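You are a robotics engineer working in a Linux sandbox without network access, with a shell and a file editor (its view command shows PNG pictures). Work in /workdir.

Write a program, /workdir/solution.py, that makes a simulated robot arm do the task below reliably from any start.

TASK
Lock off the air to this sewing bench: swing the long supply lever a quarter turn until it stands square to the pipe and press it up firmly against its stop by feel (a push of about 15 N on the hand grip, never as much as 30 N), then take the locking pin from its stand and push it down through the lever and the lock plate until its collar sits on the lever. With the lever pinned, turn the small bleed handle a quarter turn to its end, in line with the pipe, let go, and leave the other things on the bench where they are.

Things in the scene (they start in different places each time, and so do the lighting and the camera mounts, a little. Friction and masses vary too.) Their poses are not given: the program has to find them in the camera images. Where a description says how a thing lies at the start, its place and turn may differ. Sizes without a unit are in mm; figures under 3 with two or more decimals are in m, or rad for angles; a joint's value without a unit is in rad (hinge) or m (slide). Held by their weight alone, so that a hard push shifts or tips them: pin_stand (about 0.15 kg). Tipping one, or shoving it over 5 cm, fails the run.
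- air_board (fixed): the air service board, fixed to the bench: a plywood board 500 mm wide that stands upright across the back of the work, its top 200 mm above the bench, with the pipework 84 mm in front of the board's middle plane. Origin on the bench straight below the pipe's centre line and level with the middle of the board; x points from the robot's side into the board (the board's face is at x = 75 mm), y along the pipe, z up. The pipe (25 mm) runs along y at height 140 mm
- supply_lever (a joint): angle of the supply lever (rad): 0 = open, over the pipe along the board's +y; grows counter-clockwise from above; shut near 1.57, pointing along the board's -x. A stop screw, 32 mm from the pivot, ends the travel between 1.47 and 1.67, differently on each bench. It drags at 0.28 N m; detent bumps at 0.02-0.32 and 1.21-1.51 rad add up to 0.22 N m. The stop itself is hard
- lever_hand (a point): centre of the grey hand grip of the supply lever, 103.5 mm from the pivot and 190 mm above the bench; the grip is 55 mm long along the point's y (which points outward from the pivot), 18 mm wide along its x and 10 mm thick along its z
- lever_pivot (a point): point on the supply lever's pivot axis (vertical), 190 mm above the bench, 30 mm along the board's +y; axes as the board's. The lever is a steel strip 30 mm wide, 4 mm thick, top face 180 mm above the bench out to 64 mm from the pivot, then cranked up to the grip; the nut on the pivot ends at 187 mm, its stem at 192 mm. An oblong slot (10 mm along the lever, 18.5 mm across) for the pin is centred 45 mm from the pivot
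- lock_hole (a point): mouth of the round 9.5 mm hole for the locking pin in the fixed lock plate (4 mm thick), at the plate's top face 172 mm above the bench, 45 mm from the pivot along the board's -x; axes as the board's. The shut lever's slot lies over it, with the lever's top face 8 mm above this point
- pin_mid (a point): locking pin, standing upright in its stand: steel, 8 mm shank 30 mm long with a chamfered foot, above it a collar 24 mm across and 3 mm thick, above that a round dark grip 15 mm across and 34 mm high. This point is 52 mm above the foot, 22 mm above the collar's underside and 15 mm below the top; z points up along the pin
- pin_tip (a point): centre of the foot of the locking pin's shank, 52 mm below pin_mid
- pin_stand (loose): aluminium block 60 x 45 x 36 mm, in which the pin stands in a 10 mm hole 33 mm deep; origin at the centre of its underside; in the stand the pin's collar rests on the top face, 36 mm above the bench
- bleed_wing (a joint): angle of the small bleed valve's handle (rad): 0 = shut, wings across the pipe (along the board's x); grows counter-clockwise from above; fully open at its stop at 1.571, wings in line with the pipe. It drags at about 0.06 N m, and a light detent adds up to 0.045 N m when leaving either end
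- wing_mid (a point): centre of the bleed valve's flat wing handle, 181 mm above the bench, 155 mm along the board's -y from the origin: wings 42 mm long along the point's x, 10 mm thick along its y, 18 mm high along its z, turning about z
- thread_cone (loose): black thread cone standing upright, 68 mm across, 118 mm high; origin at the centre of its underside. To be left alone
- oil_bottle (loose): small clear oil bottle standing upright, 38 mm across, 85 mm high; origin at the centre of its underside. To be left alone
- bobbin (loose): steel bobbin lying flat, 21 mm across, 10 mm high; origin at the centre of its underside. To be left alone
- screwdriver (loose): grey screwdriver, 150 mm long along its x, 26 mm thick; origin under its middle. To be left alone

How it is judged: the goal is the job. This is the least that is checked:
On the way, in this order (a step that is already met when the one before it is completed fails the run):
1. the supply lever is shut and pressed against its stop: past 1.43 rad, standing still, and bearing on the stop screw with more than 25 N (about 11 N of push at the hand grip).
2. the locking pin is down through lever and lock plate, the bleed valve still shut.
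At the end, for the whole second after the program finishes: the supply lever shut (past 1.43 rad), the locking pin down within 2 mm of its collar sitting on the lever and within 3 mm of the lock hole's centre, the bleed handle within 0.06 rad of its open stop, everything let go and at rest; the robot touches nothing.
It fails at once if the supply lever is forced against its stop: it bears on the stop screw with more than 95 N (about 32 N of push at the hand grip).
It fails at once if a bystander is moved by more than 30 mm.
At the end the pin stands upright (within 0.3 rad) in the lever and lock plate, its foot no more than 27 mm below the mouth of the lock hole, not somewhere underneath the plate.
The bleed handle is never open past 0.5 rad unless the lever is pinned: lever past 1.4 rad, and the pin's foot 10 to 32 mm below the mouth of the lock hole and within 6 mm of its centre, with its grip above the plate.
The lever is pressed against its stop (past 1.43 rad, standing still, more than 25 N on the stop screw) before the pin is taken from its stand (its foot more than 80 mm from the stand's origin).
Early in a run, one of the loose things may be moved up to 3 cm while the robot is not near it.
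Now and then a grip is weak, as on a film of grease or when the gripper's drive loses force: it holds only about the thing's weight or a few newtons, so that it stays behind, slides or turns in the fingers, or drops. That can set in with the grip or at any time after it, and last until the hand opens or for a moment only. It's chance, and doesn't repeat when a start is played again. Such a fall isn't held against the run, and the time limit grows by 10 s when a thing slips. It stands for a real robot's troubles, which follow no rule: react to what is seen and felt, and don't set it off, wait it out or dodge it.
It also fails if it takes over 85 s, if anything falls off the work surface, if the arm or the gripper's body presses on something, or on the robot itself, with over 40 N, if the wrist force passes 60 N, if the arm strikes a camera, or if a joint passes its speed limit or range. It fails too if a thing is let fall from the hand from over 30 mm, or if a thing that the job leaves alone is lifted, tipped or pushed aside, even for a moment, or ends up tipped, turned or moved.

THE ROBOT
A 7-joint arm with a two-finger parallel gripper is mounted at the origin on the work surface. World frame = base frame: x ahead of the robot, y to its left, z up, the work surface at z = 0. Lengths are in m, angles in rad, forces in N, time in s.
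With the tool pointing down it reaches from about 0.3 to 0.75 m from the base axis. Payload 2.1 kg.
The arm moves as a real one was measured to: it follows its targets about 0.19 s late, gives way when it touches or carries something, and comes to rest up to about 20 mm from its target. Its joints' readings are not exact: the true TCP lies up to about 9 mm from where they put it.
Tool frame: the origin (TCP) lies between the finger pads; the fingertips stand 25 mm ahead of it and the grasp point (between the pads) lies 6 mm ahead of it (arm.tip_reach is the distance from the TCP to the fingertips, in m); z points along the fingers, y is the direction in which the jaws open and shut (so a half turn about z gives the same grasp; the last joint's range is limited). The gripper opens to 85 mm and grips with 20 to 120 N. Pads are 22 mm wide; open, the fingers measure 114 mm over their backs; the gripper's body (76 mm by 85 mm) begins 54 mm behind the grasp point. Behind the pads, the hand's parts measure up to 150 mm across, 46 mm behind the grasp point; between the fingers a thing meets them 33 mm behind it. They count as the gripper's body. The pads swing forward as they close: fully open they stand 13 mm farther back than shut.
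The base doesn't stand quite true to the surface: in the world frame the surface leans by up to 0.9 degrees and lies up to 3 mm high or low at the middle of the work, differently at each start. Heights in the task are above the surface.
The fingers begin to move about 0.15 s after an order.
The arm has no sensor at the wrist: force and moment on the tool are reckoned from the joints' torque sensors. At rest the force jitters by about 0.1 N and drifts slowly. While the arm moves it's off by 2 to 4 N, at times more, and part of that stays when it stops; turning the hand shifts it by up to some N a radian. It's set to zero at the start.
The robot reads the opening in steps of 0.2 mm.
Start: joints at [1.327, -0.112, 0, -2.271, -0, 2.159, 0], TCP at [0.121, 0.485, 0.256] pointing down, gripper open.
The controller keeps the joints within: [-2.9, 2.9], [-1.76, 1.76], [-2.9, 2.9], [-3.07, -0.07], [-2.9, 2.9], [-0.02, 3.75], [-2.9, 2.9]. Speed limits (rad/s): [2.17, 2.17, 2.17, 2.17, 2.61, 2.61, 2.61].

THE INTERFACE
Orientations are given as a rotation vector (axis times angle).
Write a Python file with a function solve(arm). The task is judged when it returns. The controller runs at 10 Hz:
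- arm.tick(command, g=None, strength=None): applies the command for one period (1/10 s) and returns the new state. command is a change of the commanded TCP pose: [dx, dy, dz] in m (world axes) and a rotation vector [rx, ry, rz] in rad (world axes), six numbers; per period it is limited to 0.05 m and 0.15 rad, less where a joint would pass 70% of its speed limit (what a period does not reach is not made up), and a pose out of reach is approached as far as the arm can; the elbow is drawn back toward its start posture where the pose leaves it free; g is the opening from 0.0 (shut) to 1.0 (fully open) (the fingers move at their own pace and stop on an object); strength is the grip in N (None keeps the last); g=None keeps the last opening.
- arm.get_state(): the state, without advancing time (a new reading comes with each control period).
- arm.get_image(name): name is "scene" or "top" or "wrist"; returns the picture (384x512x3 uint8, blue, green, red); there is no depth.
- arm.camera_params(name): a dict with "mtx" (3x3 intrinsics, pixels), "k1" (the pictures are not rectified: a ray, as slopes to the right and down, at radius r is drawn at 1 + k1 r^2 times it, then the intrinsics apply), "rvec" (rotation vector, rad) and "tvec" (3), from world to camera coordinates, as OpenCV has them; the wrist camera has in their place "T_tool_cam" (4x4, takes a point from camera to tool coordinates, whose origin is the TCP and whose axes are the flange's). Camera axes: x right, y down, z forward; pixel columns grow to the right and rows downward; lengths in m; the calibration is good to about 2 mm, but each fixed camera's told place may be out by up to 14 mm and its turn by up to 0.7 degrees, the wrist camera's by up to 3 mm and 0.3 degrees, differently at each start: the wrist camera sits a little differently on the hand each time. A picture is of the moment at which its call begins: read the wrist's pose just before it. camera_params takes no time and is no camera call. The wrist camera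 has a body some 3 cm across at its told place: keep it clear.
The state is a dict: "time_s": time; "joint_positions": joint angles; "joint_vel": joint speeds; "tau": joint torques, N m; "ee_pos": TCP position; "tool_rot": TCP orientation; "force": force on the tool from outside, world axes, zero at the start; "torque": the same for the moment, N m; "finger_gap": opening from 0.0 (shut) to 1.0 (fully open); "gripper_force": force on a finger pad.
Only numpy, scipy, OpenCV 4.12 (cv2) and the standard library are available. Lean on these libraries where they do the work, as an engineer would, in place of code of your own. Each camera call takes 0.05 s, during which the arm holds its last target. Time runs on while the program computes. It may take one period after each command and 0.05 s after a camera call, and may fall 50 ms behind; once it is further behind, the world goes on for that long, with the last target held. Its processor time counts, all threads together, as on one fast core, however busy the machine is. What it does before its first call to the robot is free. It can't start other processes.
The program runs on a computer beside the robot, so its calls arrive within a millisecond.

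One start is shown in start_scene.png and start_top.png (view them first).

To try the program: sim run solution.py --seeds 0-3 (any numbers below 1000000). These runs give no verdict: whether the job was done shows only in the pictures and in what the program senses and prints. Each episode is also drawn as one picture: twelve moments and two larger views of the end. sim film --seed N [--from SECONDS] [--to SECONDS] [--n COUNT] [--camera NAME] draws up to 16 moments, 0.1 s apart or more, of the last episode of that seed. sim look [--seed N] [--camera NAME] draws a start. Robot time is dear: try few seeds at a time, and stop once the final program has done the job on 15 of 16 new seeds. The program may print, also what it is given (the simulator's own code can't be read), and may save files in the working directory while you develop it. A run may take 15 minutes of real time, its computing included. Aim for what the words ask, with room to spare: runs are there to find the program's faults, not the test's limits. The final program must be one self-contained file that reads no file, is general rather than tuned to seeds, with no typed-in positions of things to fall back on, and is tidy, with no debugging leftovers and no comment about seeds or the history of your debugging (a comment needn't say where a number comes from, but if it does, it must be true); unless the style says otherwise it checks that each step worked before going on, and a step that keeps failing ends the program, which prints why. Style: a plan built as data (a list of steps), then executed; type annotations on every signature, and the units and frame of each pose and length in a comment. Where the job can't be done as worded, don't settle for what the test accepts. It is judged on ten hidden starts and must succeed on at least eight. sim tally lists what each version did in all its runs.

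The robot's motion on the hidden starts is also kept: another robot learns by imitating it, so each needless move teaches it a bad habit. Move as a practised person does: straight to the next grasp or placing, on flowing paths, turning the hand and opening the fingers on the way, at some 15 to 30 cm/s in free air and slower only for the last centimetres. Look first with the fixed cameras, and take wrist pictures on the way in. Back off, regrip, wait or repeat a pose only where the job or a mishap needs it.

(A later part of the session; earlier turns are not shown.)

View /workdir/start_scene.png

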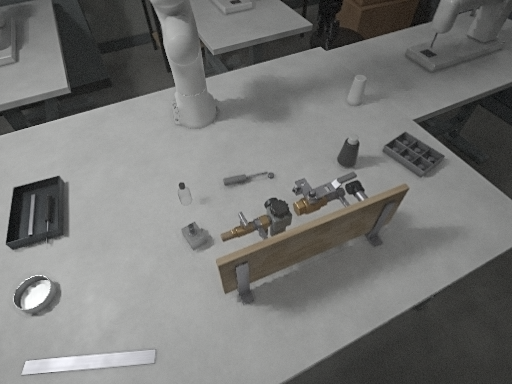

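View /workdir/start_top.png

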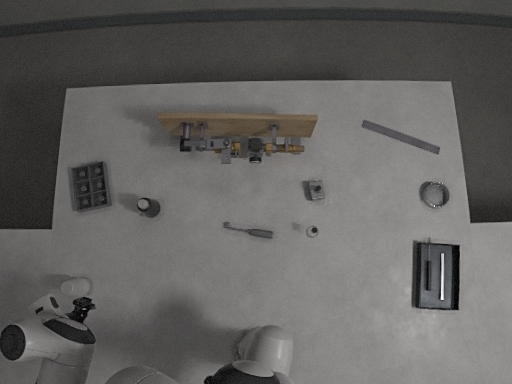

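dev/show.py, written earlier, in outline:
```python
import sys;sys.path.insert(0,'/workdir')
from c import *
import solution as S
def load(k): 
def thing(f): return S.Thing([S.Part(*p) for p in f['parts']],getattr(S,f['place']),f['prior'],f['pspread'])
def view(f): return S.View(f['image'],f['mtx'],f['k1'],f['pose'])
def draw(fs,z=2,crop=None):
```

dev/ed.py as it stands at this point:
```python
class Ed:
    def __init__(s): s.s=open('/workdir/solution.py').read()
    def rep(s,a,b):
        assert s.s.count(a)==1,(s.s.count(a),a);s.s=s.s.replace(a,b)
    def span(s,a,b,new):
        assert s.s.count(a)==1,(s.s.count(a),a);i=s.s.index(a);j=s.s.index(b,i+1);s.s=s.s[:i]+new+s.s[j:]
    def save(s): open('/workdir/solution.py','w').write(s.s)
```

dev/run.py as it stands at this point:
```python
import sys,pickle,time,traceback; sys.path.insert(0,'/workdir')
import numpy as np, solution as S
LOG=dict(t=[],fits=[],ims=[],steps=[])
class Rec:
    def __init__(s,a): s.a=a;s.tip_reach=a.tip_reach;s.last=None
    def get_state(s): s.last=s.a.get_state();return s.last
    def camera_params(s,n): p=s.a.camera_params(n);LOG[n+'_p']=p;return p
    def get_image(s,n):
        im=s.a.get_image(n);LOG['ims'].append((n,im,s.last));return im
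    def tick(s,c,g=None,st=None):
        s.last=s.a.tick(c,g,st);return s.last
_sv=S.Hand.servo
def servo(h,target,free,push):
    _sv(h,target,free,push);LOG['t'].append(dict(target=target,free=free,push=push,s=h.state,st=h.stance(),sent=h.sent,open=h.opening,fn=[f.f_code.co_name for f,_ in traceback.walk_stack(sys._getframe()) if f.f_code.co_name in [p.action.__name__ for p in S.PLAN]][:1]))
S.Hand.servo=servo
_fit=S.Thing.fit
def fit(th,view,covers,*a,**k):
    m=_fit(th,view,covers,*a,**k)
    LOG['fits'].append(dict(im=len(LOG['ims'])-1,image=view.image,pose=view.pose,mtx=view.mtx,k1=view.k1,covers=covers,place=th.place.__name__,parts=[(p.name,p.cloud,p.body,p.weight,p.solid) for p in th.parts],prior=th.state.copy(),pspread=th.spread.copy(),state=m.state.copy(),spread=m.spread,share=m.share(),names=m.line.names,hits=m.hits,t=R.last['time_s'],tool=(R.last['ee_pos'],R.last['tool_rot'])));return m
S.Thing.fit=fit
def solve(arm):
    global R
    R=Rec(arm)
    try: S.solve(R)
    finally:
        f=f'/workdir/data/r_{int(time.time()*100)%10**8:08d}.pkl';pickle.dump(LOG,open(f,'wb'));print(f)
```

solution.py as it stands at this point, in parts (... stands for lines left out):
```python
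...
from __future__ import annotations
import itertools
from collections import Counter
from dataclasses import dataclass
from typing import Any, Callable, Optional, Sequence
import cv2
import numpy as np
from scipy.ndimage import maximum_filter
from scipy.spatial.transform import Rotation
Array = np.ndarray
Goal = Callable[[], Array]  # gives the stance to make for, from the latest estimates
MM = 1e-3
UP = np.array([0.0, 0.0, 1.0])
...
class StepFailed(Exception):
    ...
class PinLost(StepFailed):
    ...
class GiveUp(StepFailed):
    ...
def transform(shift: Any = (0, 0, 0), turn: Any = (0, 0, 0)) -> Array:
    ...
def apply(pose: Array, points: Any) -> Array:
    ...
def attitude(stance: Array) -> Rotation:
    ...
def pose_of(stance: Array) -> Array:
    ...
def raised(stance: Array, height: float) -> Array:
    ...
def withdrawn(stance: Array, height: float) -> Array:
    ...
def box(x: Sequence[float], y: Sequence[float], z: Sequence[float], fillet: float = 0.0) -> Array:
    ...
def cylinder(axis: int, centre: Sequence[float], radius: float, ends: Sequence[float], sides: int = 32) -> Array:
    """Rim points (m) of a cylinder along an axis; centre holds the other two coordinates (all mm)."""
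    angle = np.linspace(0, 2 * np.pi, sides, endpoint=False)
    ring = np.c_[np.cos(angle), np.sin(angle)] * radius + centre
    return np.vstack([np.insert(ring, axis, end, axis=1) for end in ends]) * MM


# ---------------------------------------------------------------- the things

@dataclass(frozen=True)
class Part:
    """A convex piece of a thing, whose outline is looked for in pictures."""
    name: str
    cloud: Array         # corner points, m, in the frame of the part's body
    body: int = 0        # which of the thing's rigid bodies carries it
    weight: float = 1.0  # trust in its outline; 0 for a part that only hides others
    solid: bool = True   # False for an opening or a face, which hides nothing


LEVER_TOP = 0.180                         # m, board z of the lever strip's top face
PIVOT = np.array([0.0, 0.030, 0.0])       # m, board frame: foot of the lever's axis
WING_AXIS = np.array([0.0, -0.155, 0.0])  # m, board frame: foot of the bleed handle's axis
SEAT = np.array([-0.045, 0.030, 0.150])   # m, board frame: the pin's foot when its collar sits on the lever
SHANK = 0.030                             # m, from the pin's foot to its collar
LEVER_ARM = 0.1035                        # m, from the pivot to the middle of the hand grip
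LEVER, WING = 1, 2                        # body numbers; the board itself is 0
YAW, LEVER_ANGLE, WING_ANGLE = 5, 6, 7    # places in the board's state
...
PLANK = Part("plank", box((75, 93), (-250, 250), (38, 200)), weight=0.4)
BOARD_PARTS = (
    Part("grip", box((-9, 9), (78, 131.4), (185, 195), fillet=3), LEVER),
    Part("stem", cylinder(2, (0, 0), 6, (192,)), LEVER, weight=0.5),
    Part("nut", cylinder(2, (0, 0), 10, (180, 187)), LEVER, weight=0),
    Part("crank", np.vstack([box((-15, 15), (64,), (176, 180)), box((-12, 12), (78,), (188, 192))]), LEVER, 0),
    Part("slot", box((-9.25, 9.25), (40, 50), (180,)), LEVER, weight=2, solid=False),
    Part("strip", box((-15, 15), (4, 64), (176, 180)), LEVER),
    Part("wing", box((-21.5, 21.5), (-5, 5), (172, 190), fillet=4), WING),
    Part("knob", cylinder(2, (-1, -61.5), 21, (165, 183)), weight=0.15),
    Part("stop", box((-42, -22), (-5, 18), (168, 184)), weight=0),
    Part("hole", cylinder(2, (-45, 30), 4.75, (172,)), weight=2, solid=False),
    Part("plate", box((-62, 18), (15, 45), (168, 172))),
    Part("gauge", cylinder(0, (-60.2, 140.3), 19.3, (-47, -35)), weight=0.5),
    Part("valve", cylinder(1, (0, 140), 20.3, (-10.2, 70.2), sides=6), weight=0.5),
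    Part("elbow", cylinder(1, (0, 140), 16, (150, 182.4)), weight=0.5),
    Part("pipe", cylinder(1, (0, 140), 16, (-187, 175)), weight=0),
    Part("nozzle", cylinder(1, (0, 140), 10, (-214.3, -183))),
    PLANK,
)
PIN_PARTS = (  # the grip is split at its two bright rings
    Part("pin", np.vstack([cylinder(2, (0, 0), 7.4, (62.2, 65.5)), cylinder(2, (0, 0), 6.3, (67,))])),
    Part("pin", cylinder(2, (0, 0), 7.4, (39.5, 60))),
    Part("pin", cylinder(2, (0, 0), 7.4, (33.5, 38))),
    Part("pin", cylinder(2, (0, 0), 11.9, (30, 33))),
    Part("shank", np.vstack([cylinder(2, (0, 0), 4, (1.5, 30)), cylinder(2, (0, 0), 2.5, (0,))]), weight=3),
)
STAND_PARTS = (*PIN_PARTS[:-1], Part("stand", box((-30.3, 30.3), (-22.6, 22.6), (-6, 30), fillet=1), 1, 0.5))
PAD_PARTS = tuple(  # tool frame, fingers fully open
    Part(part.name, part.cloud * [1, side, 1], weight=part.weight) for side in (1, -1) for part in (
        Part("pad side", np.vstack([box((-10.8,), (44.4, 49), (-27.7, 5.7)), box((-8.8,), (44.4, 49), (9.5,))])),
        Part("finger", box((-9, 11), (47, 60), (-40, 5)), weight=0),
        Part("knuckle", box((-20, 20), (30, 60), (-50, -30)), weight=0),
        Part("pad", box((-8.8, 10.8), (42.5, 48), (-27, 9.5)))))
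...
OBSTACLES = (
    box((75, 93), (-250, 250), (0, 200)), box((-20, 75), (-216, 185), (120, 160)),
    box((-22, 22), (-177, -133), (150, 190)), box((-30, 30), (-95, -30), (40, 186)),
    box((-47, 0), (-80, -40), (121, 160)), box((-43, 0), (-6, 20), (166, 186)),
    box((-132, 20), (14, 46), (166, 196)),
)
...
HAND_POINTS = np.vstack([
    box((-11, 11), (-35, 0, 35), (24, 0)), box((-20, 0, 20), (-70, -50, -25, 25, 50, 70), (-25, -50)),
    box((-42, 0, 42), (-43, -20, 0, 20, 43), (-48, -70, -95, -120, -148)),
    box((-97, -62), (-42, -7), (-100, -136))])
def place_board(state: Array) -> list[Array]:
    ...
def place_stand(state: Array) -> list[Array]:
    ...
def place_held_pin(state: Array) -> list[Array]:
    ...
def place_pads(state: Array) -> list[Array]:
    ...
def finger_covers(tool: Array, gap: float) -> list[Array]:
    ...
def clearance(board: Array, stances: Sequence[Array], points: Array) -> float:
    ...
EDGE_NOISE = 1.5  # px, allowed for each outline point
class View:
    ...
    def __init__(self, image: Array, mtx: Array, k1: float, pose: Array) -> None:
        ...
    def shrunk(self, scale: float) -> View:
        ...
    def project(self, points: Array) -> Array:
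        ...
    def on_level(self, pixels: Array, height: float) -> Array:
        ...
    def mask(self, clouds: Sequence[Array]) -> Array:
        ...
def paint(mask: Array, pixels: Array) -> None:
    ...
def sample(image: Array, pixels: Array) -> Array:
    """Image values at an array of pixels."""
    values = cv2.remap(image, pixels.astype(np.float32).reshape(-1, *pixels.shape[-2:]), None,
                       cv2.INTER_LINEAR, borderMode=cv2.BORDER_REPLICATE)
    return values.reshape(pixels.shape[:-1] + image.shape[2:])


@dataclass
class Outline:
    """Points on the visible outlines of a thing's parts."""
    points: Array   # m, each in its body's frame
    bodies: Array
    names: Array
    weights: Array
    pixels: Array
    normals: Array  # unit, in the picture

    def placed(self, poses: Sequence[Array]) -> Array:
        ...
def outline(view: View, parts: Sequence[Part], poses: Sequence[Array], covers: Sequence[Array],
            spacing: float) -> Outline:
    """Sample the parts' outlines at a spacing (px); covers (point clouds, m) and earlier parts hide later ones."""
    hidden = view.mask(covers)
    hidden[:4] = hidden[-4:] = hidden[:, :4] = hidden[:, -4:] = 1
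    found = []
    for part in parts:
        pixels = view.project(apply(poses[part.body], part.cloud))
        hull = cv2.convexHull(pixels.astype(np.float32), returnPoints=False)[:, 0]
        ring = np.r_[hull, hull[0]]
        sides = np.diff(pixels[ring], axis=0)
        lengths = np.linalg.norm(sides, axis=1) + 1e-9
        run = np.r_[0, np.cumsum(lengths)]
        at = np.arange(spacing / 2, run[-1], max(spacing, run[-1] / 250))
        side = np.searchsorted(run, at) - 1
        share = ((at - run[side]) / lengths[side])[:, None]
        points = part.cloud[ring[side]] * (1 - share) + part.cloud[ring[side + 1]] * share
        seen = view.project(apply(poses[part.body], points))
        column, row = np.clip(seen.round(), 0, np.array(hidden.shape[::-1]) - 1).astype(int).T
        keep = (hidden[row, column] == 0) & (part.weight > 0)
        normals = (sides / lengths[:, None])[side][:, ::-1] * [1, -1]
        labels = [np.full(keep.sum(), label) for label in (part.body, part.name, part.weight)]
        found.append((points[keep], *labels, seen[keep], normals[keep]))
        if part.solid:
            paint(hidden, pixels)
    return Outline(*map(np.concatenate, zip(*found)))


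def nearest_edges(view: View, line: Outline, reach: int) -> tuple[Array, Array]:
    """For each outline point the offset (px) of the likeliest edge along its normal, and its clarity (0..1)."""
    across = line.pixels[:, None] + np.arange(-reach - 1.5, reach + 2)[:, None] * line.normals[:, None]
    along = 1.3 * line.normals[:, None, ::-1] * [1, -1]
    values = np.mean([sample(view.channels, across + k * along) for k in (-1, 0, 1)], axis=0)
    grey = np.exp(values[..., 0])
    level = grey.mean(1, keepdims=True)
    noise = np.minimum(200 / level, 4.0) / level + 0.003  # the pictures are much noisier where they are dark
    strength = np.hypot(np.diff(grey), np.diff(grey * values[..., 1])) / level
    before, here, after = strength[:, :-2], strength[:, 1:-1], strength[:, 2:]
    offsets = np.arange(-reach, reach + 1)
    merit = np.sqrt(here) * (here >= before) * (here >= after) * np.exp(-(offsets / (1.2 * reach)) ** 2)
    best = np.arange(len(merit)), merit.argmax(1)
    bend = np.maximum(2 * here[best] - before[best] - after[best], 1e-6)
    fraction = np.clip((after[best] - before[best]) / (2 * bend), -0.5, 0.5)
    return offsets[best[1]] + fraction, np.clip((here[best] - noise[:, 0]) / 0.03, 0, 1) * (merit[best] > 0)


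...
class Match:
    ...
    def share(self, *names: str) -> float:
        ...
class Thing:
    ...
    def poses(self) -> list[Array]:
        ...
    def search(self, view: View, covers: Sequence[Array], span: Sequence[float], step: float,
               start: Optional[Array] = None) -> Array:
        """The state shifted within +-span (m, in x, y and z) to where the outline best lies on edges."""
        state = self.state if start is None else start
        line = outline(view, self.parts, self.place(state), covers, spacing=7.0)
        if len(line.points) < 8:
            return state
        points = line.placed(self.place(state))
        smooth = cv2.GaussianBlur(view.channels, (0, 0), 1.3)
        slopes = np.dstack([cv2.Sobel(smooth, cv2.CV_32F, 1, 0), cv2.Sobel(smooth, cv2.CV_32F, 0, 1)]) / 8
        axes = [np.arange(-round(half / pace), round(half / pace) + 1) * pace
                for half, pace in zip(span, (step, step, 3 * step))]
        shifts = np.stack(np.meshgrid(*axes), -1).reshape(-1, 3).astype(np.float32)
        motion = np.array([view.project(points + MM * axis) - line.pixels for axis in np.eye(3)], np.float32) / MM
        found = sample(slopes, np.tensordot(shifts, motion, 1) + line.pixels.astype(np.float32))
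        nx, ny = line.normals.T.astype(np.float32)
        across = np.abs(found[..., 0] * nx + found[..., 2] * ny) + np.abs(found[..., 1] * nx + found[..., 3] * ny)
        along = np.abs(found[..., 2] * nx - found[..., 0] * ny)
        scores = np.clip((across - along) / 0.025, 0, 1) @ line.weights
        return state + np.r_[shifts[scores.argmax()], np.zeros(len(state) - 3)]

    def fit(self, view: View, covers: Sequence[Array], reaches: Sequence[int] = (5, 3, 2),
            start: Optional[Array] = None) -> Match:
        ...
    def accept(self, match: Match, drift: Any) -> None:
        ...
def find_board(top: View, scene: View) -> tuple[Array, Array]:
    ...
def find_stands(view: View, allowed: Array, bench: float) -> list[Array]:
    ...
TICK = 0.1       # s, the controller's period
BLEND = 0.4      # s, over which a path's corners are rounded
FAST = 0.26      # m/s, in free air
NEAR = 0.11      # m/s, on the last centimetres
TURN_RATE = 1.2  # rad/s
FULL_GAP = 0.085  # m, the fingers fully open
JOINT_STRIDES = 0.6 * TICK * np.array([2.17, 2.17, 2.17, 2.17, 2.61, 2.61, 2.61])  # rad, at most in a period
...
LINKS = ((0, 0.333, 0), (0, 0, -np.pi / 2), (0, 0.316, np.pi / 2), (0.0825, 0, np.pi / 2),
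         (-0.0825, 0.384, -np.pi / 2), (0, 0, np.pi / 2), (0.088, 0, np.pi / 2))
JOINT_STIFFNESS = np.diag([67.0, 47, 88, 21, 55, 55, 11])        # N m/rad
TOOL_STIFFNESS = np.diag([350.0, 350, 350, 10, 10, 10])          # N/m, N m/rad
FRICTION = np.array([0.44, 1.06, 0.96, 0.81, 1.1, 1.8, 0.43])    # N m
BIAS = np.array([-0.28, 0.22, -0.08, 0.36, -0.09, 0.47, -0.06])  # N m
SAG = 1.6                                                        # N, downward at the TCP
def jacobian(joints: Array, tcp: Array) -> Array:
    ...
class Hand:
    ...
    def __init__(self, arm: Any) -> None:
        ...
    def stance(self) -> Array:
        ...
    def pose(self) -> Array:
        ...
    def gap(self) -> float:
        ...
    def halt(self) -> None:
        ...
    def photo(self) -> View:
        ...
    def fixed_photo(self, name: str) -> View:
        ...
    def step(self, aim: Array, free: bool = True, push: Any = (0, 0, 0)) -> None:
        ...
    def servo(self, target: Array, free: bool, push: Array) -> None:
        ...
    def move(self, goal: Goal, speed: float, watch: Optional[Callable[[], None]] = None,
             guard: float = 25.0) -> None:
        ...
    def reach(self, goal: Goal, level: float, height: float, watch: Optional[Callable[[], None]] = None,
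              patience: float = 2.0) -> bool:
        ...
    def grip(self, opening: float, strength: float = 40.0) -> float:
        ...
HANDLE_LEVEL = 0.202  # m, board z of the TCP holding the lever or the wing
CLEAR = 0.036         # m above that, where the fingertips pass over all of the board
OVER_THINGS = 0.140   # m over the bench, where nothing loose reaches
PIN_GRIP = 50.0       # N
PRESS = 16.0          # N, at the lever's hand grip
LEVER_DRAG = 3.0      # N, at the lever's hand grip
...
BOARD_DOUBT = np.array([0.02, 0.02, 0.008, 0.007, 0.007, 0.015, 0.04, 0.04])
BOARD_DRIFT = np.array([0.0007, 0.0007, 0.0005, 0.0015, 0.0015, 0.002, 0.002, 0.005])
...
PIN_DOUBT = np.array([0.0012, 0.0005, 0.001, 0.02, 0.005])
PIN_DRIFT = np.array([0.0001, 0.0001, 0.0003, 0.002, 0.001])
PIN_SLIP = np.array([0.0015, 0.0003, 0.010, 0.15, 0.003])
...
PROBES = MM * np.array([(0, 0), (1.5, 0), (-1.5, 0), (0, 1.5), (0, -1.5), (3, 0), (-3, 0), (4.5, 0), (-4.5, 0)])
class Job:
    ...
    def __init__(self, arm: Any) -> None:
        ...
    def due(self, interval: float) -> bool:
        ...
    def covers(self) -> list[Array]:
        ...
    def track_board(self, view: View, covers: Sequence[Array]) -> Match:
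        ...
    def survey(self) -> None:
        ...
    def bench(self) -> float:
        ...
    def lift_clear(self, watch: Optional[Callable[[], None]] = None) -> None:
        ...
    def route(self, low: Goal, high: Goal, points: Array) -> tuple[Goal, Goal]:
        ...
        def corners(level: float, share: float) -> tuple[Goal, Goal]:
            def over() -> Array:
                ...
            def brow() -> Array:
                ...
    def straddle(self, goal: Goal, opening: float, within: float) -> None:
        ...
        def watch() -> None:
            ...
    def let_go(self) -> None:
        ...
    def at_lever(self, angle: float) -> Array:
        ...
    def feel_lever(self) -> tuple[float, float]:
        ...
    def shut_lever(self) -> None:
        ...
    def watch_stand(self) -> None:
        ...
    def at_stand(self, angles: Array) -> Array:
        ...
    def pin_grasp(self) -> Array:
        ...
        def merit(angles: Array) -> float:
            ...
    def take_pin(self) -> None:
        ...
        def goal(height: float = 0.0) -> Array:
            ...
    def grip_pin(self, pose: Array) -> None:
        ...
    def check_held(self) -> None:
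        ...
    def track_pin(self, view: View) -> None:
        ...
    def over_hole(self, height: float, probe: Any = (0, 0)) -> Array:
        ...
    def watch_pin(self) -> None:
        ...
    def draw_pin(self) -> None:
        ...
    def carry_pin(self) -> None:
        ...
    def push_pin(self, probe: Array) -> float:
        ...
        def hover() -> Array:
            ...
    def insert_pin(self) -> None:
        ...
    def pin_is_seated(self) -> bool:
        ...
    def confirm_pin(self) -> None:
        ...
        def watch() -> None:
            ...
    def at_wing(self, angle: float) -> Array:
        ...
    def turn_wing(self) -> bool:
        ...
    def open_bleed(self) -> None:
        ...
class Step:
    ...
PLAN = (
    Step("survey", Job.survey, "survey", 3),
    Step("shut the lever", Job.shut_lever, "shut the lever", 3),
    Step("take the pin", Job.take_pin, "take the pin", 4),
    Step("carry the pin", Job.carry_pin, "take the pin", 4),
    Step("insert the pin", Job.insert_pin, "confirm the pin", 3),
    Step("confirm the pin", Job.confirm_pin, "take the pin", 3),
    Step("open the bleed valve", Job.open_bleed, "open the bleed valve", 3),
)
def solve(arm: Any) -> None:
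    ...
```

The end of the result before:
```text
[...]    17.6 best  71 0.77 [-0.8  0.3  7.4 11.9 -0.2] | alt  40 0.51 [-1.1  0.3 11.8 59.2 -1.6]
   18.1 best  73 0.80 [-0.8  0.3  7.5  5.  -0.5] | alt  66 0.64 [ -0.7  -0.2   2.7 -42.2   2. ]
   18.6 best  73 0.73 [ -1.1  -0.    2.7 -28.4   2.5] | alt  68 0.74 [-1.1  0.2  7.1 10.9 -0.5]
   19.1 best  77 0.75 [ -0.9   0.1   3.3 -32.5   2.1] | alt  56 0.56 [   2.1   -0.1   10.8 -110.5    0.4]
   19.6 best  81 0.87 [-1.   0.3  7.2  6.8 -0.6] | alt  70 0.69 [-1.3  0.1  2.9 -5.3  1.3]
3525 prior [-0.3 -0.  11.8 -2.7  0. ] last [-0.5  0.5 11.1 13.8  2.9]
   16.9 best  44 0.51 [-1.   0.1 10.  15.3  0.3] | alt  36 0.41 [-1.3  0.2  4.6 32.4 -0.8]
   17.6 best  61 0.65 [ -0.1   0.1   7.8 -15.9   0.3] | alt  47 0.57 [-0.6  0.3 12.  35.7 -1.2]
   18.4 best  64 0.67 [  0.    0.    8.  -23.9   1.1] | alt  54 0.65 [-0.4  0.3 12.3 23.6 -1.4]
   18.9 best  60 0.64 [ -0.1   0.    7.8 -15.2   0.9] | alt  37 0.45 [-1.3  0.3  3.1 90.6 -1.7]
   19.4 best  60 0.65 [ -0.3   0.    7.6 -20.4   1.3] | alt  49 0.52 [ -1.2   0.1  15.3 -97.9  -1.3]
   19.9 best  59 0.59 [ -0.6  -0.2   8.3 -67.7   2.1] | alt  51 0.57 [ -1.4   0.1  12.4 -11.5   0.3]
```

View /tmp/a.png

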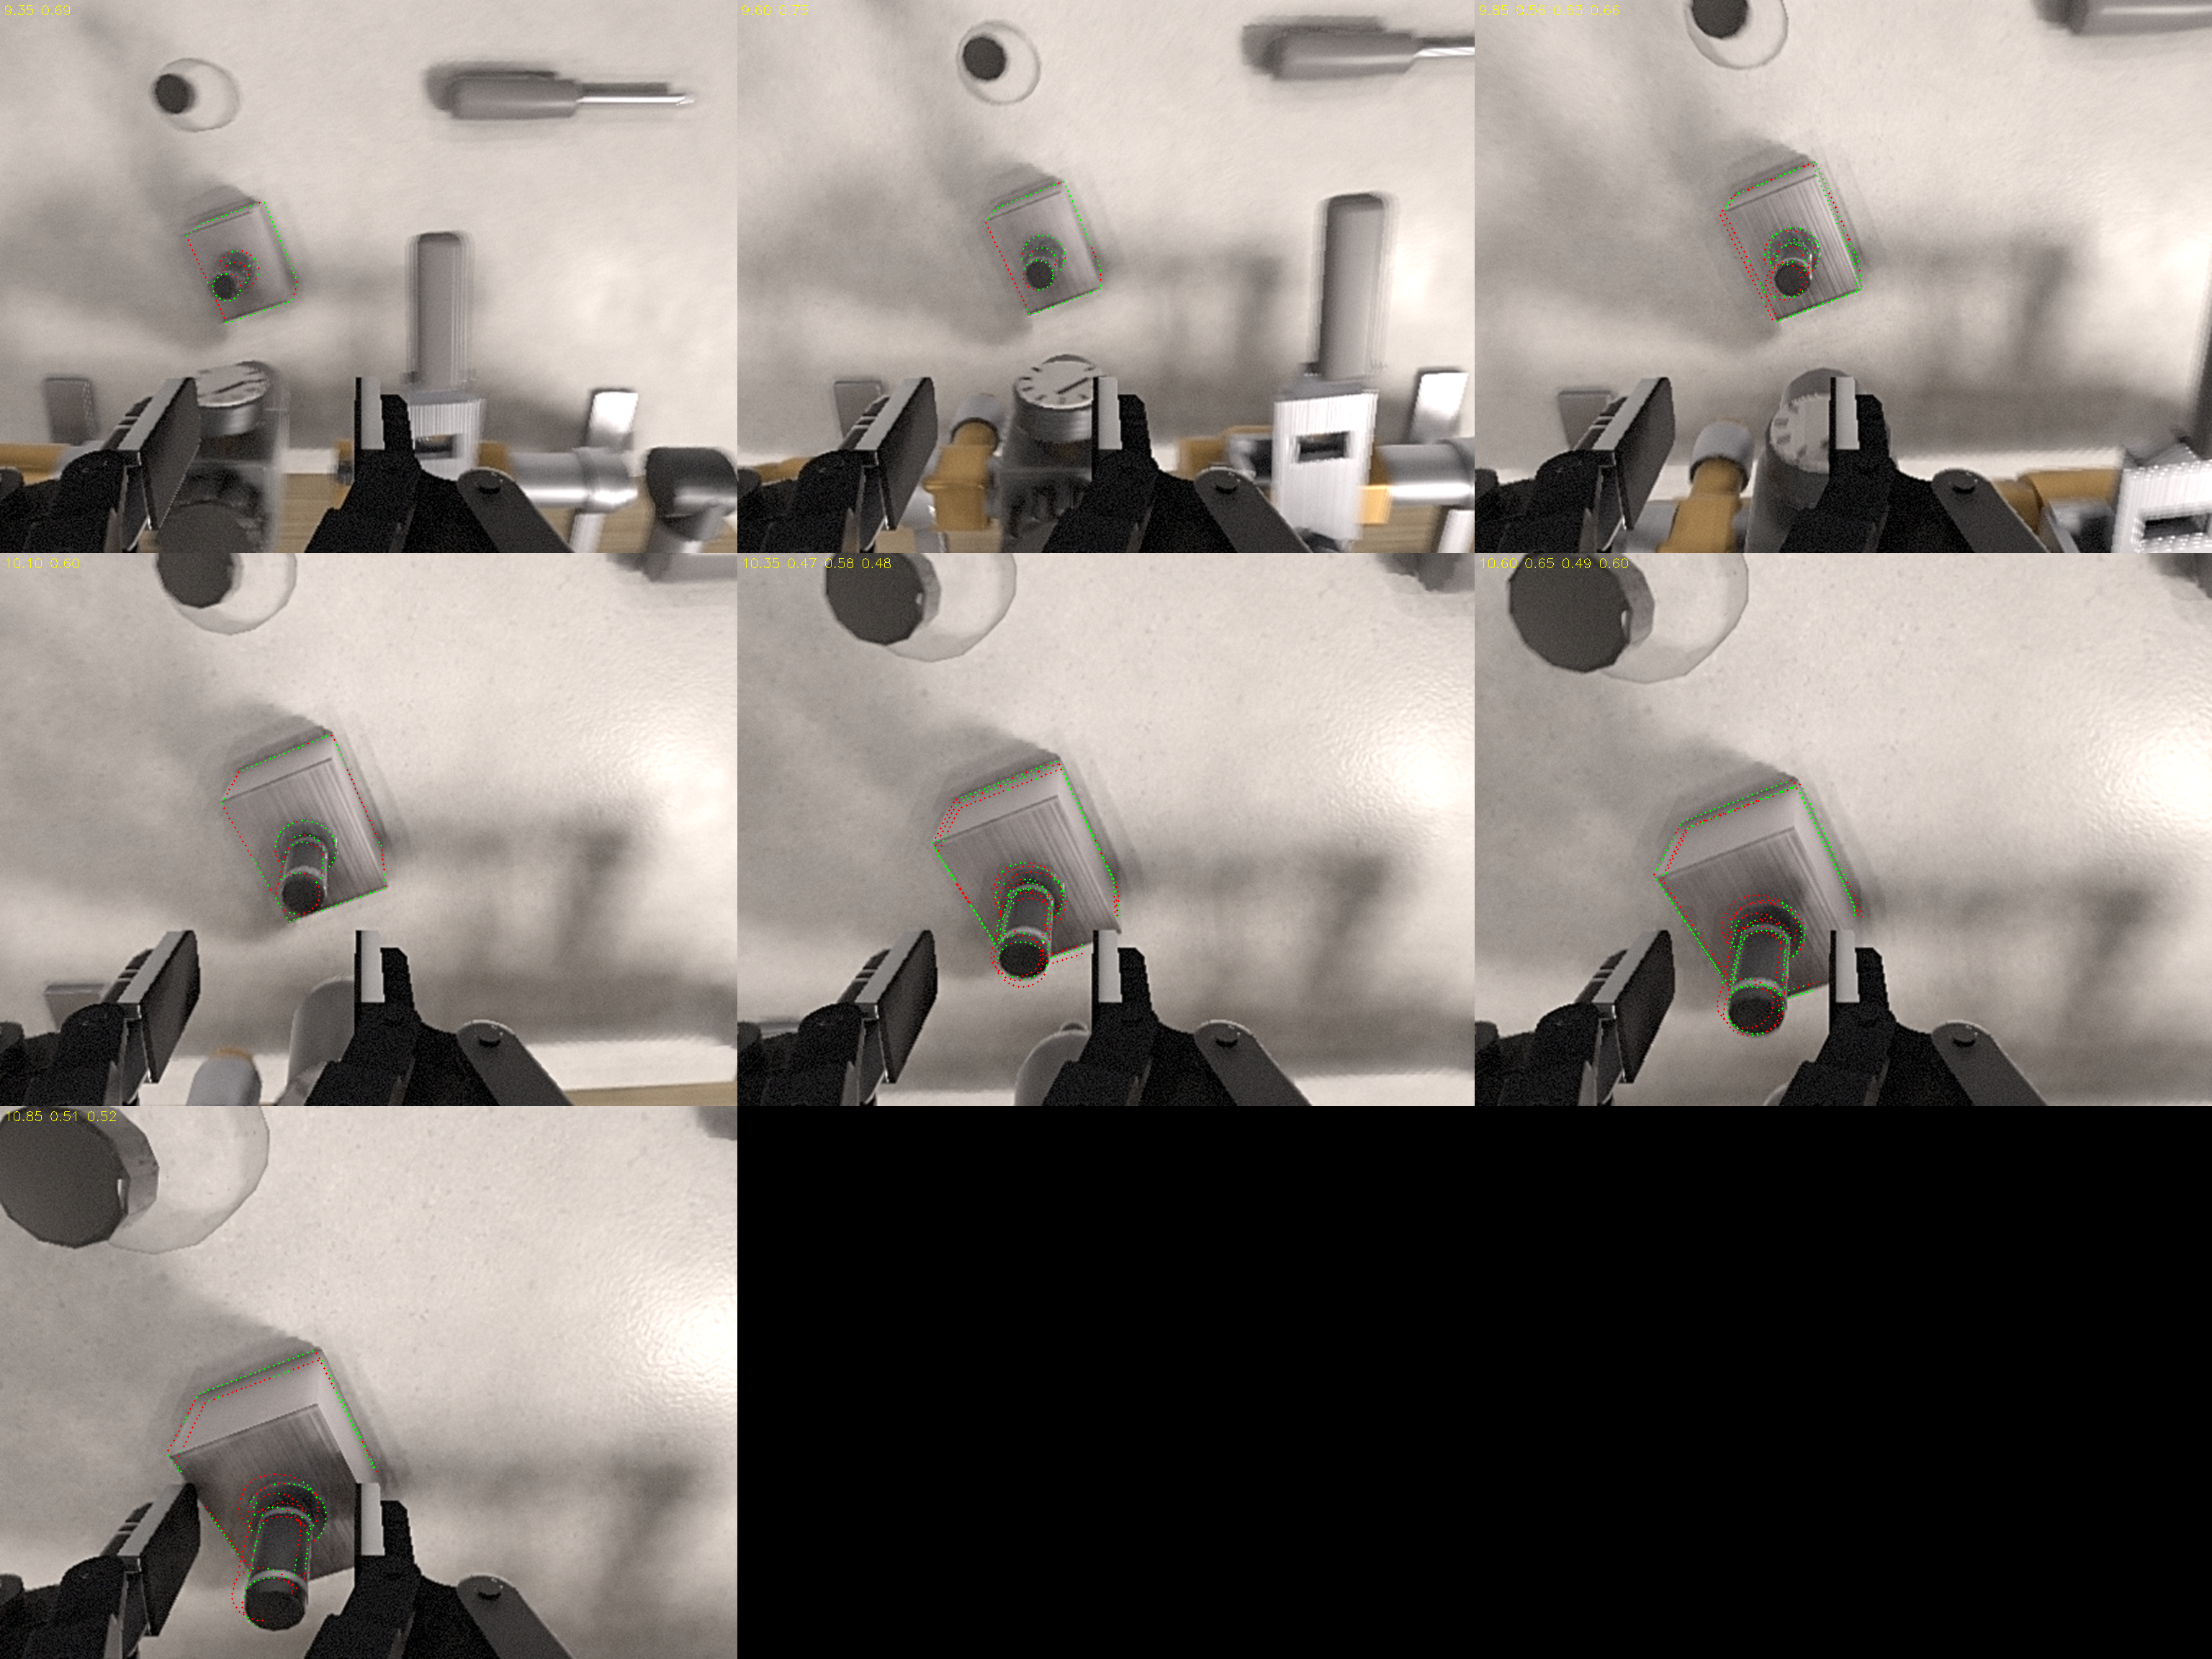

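```bash
cd /workdir/dev; cat > t28.py <<'E'
from show import *
ims=[];A={}
for k in('9132','3107','1126','3208','3454','4201','1202','3525'):
    d=load(k);F=[f for f in d['fits'] if f['place']=='place_held_pin'];G={}
    for f in F:G.setdefault(f['t'],f)
    G=list(G.values())[2:];av=np.mean([f['image'] for f in G],0);A[k]=(av,G[0]);
    ims.append(cv2.resize((255*(av[200:350,130:250]/255)**.6).astype(np.uint8),None,fx=6,fy=6,interpolation=cv2.INTER_CUBIC))
mont(ims[:6],3)
E
python3 t28.py
```

View /tmp/a.png

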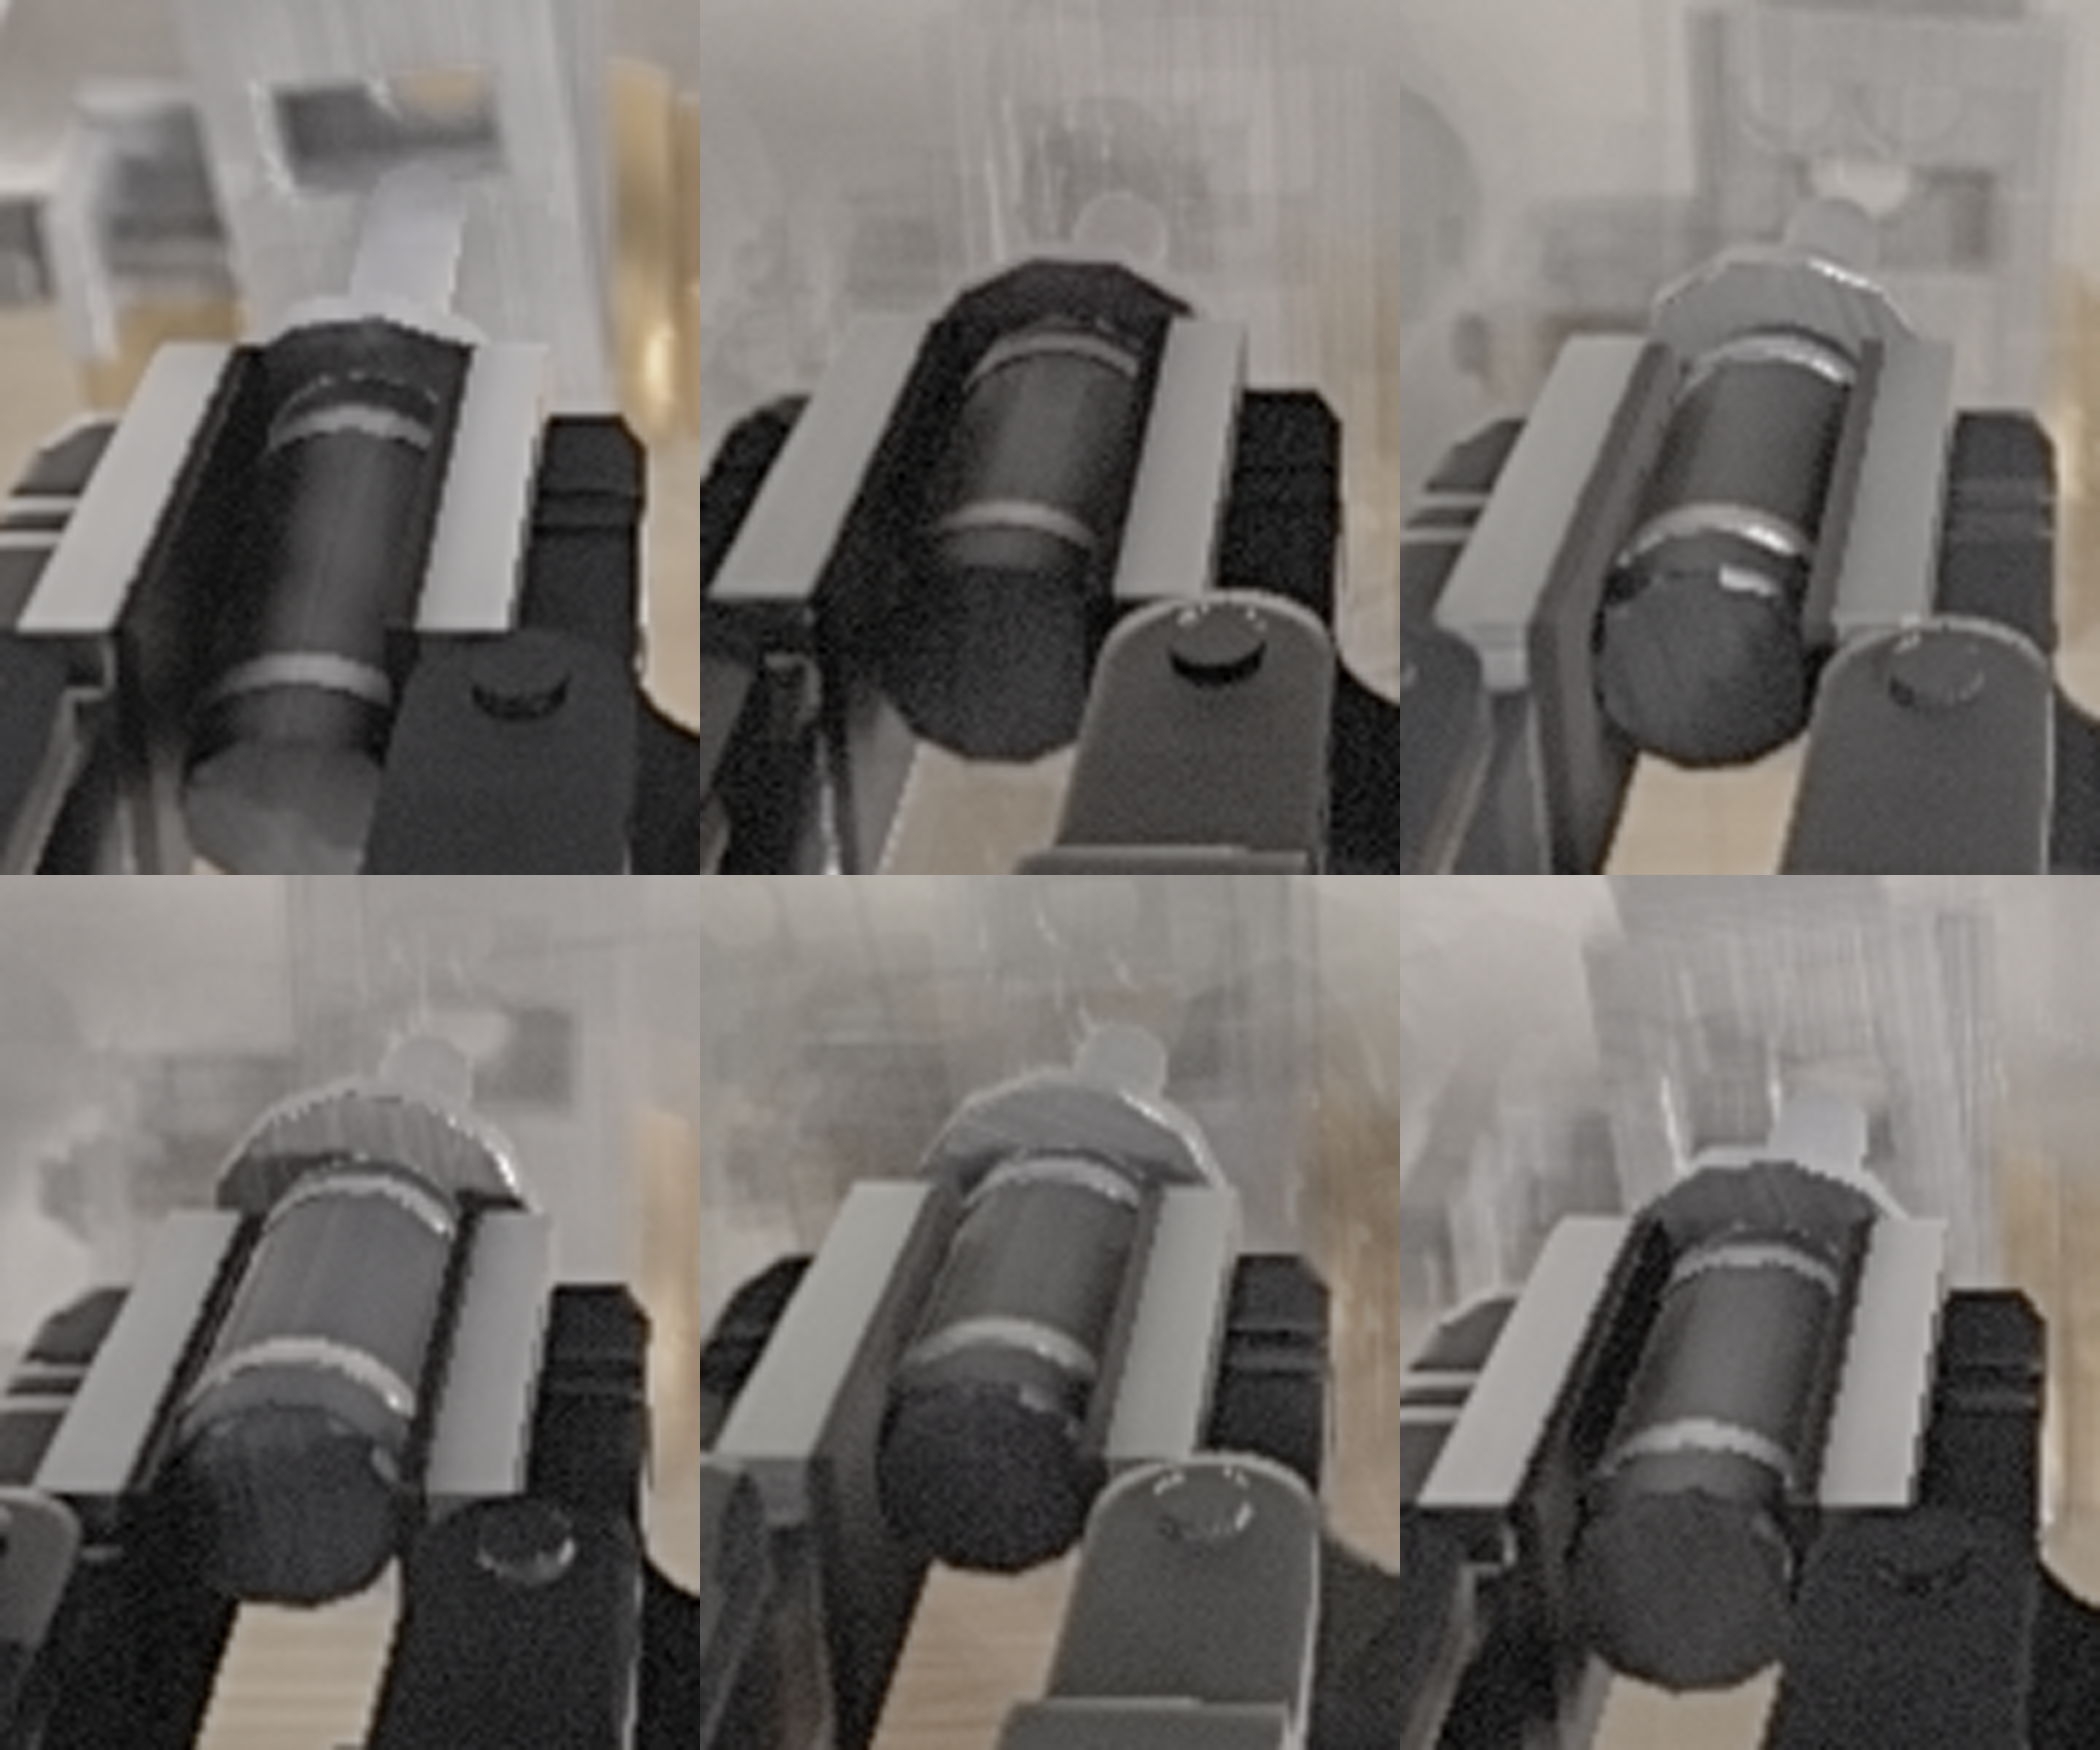

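```bash
cd /workdir/dev; python3 - <<'E'
from ed import Ed
e=Ed()
e.rep('''    solid: bool = True   # False for an opening or a face, which hides nothing
''','''    solid: bool = True   # False for an opening or a face, which hides nothing
    tone: int = 0        # -1 if always darker than what lies round it, 1 if brighter
''')
e.rep('''    weights: Array
    pixels: Array
    normals: Array  # unit, in the picture
''','''    weights: Array
    tones: Array
    pixels: Array
    normals: Array  # unit, outward, in the picture
''')
e.rep("(part.body, part.name, part.weight)]","(part.body, part.name, part.weight, part.tone)]")
e.rep('''grey * values[..., 1])) / level
''','''grey * values[..., 1])) / level
    strength[np.diff(grey) * line.tones[:, None] > 0] = 0
''')
e.rep('''        across = np.abs(found[..., 0] * nx + found[..., 2] * ny) + np.abs(found[..., 1] * nx + found[..., 3] * ny)
''','''        rise = found[..., 0] * nx + found[..., 2] * ny
        across = (np.abs(rise) + np.abs(found[..., 1] * nx + found[..., 3] * ny)) * (rise * line.tones <= 0)
''')
e.save()
E
sed -i 's/(p.name,p.cloud,p.body,p.weight,p.solid) for p in th.parts/(p.name,p.cloud,p.body,p.weight,p.solid,p.tone) for p in th.parts/' run.py
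cat > t29.py <<'E'
from show import *
from solution import Part,cylinder
def parts(a):
    r=a[4]
    return (Part("cap", np.vstack([cylinder(2,(0,0),r,(a[0],66)),cylinder(2,(0,0),a[6],(67,))]),tone=-1),
    Part("r1",cylinder(2,(0,0),r,(a[1],a[0])),tone=1),Part("grip",cylinder(2,(0,0),r,(a[2],a[1])),tone=-1),
    Part("r2",cylinder(2,(0,0),r,(a[3],a[2])),tone=1),Part("stub",cylinder(2,(0,0),r,(33,a[3])),weight=0),
    Part("top",cylinder(2,(0,0),a[5],(33,)),tone=-1,solid=False),Part("rim",cylinder(2,(0,0),a[5],(30,33))),
    Part("shank",np.vstack([cylinder(2,(0,0),a[8],(1.5,30)),cylinder(2,(0,0),a[7],(0,))]),weight=2))
cov=[S.box((-11, 11), (-21, -7), (-15, 24)), S.box((-19, 19), (-40, -6), (-40, -14))]
if __name__=='__main__':
  a0=np.array([62.2,60,39.5,37.5,7.35,11.75,6.5,2.5,3.92]);a=a0.copy();SD=np.array([2,2,2,2,.08,.1,.5,.5,.08]);R=[]
  init={'9132':[3.5,.2,7.8,-188,0],'3107':[.4,.2,11,10,0],'1126':[-1.1,.3,10.6,15,0],'1202':[-1,.1,11.1,3,0],'3208':[-3.9,.4,10.8,7,0],'3454':[-2.6,0,11.4,4,0],'4201':[-.9,.3,7.4,8,0],'3525':[-.4,.3,11.5,15,0]}
  for k in init:
    G={}
    for f in load(k)['fits']:
        if f['place']=='place_held_pin':G.setdefault(f['t'],f)
    R.append([view(f) for f in list(G.values())[2:9]])
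  X=np.array(list(init.values()))*1e-3;n=len(a)
  for it in range(10):
    rows=[];b=[];pa=parts(a);PB=[parts(a+np.eye(n)[k]*.05) for k in range(n)];st={}
    for i,V in enumerate(R):
      for v in V:
        P=S.place_held_pin(X[i]);l=S.outline(v,pa,P,cov,2.5);o,c=S.nearest_edges(v,l,3 if it<4 else 2);w=np.sqrt(c)/(1+o**2);A=np.zeros((len(o),n+5*len(R)))
        for k in range(5):A[:,n+5*i+k]=((v.project(l.placed(S.place_held_pin(X[i]+np.eye(5)[k]*1e-4)))-l.pixels)*l.normals).sum(1)*10
        for k in range(n):
            for p0,p1 in zip(pa,PB[k]):
                m=l.names==p0.name
                if m.any():
                    sup=lambda cl:(v.project(S.apply(P[0],cl))@l.normals[m].T).max(0);A[m,k]=(sup(p1.cloud)-sup(p0.cloud))/.05
        rows.append(A*w[:,None]*.4);b.append(o*w*.4)
        for p in pa:st.setdefault(p.name,[]).extend(((abs(o)<1.2)&(c>.3))[l.names==p.name])
    rows.append(np.c_[np.diag(1/SD),np.zeros((n,5*len(R)))]);b.append((a0-a)/SD)
    W=np.tile([0,2,0,0,.5],len(R));rows.append(np.c_[np.zeros((len(W),n)),np.diag(W)]);b.append(-X.ravel()*1e3*W)
    dx=np.linalg.lstsq(np.vstack(rows),np.concatenate(b),rcond=None)[0];a+=dx[:n];X+=dx[n:].reshape(-1,5)*1e-3
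  print(a.round(2),{k:(round(np.mean(v),2),len(v)) for k,v in st.items() if v});print((X*1e3).round(1));np.save('pinpar.npy',a);np.save('pinx.npy',X)
  mont([draw([dict(image=V[1].image,mtx=V[1].mtx,k1=V[1].k1,pose=V[1].pose,parts=[(p.name,p.cloud,p.body,p.weight,p.solid,p.tone) for p in parts(a)],place='place_held_pin',prior=0,pspread=0,state=x,covers=cov,t=0,share=0)],4,(130,200,250,350)) for V,x in zip(R,X)],4)
E
python3 t29.py
```

View /tmp/a.png

```text
[62.73 60.26 39.54 37.12  7.36 11.65  6.31  2.5   3.97] {'cap': (np.float64(0.7), 1505), 'r1': (np.float64(0.97), 406), 'grip': (np.float64(0.56), 1274), 'r2': (np.float64(0.99), 322), 'top': (np.float64(0.75), 1498), 'rim': (np.float64(0.58), 1645), 'shank': (np.float64(0.91), 658)}
[[   3.6    0.3    8.1 -188.5   -0.5]
 [   0.5    0.4   11.7   20.7   -0.6]
 [  -1.1    0.4   11.1   21.4   -0.3]
 [  -0.5    0.5   12.4    5.7   -0.4]
 [  -6.2    0.1    7.2   23.5    0.7]
 [  -2.6    0.1   12.     8.8    0.3]
 [  -1.4    0.2    7.    15.8   -0. ]
 [  -1.3    0.1   10.    22.9   -0.1]]
```

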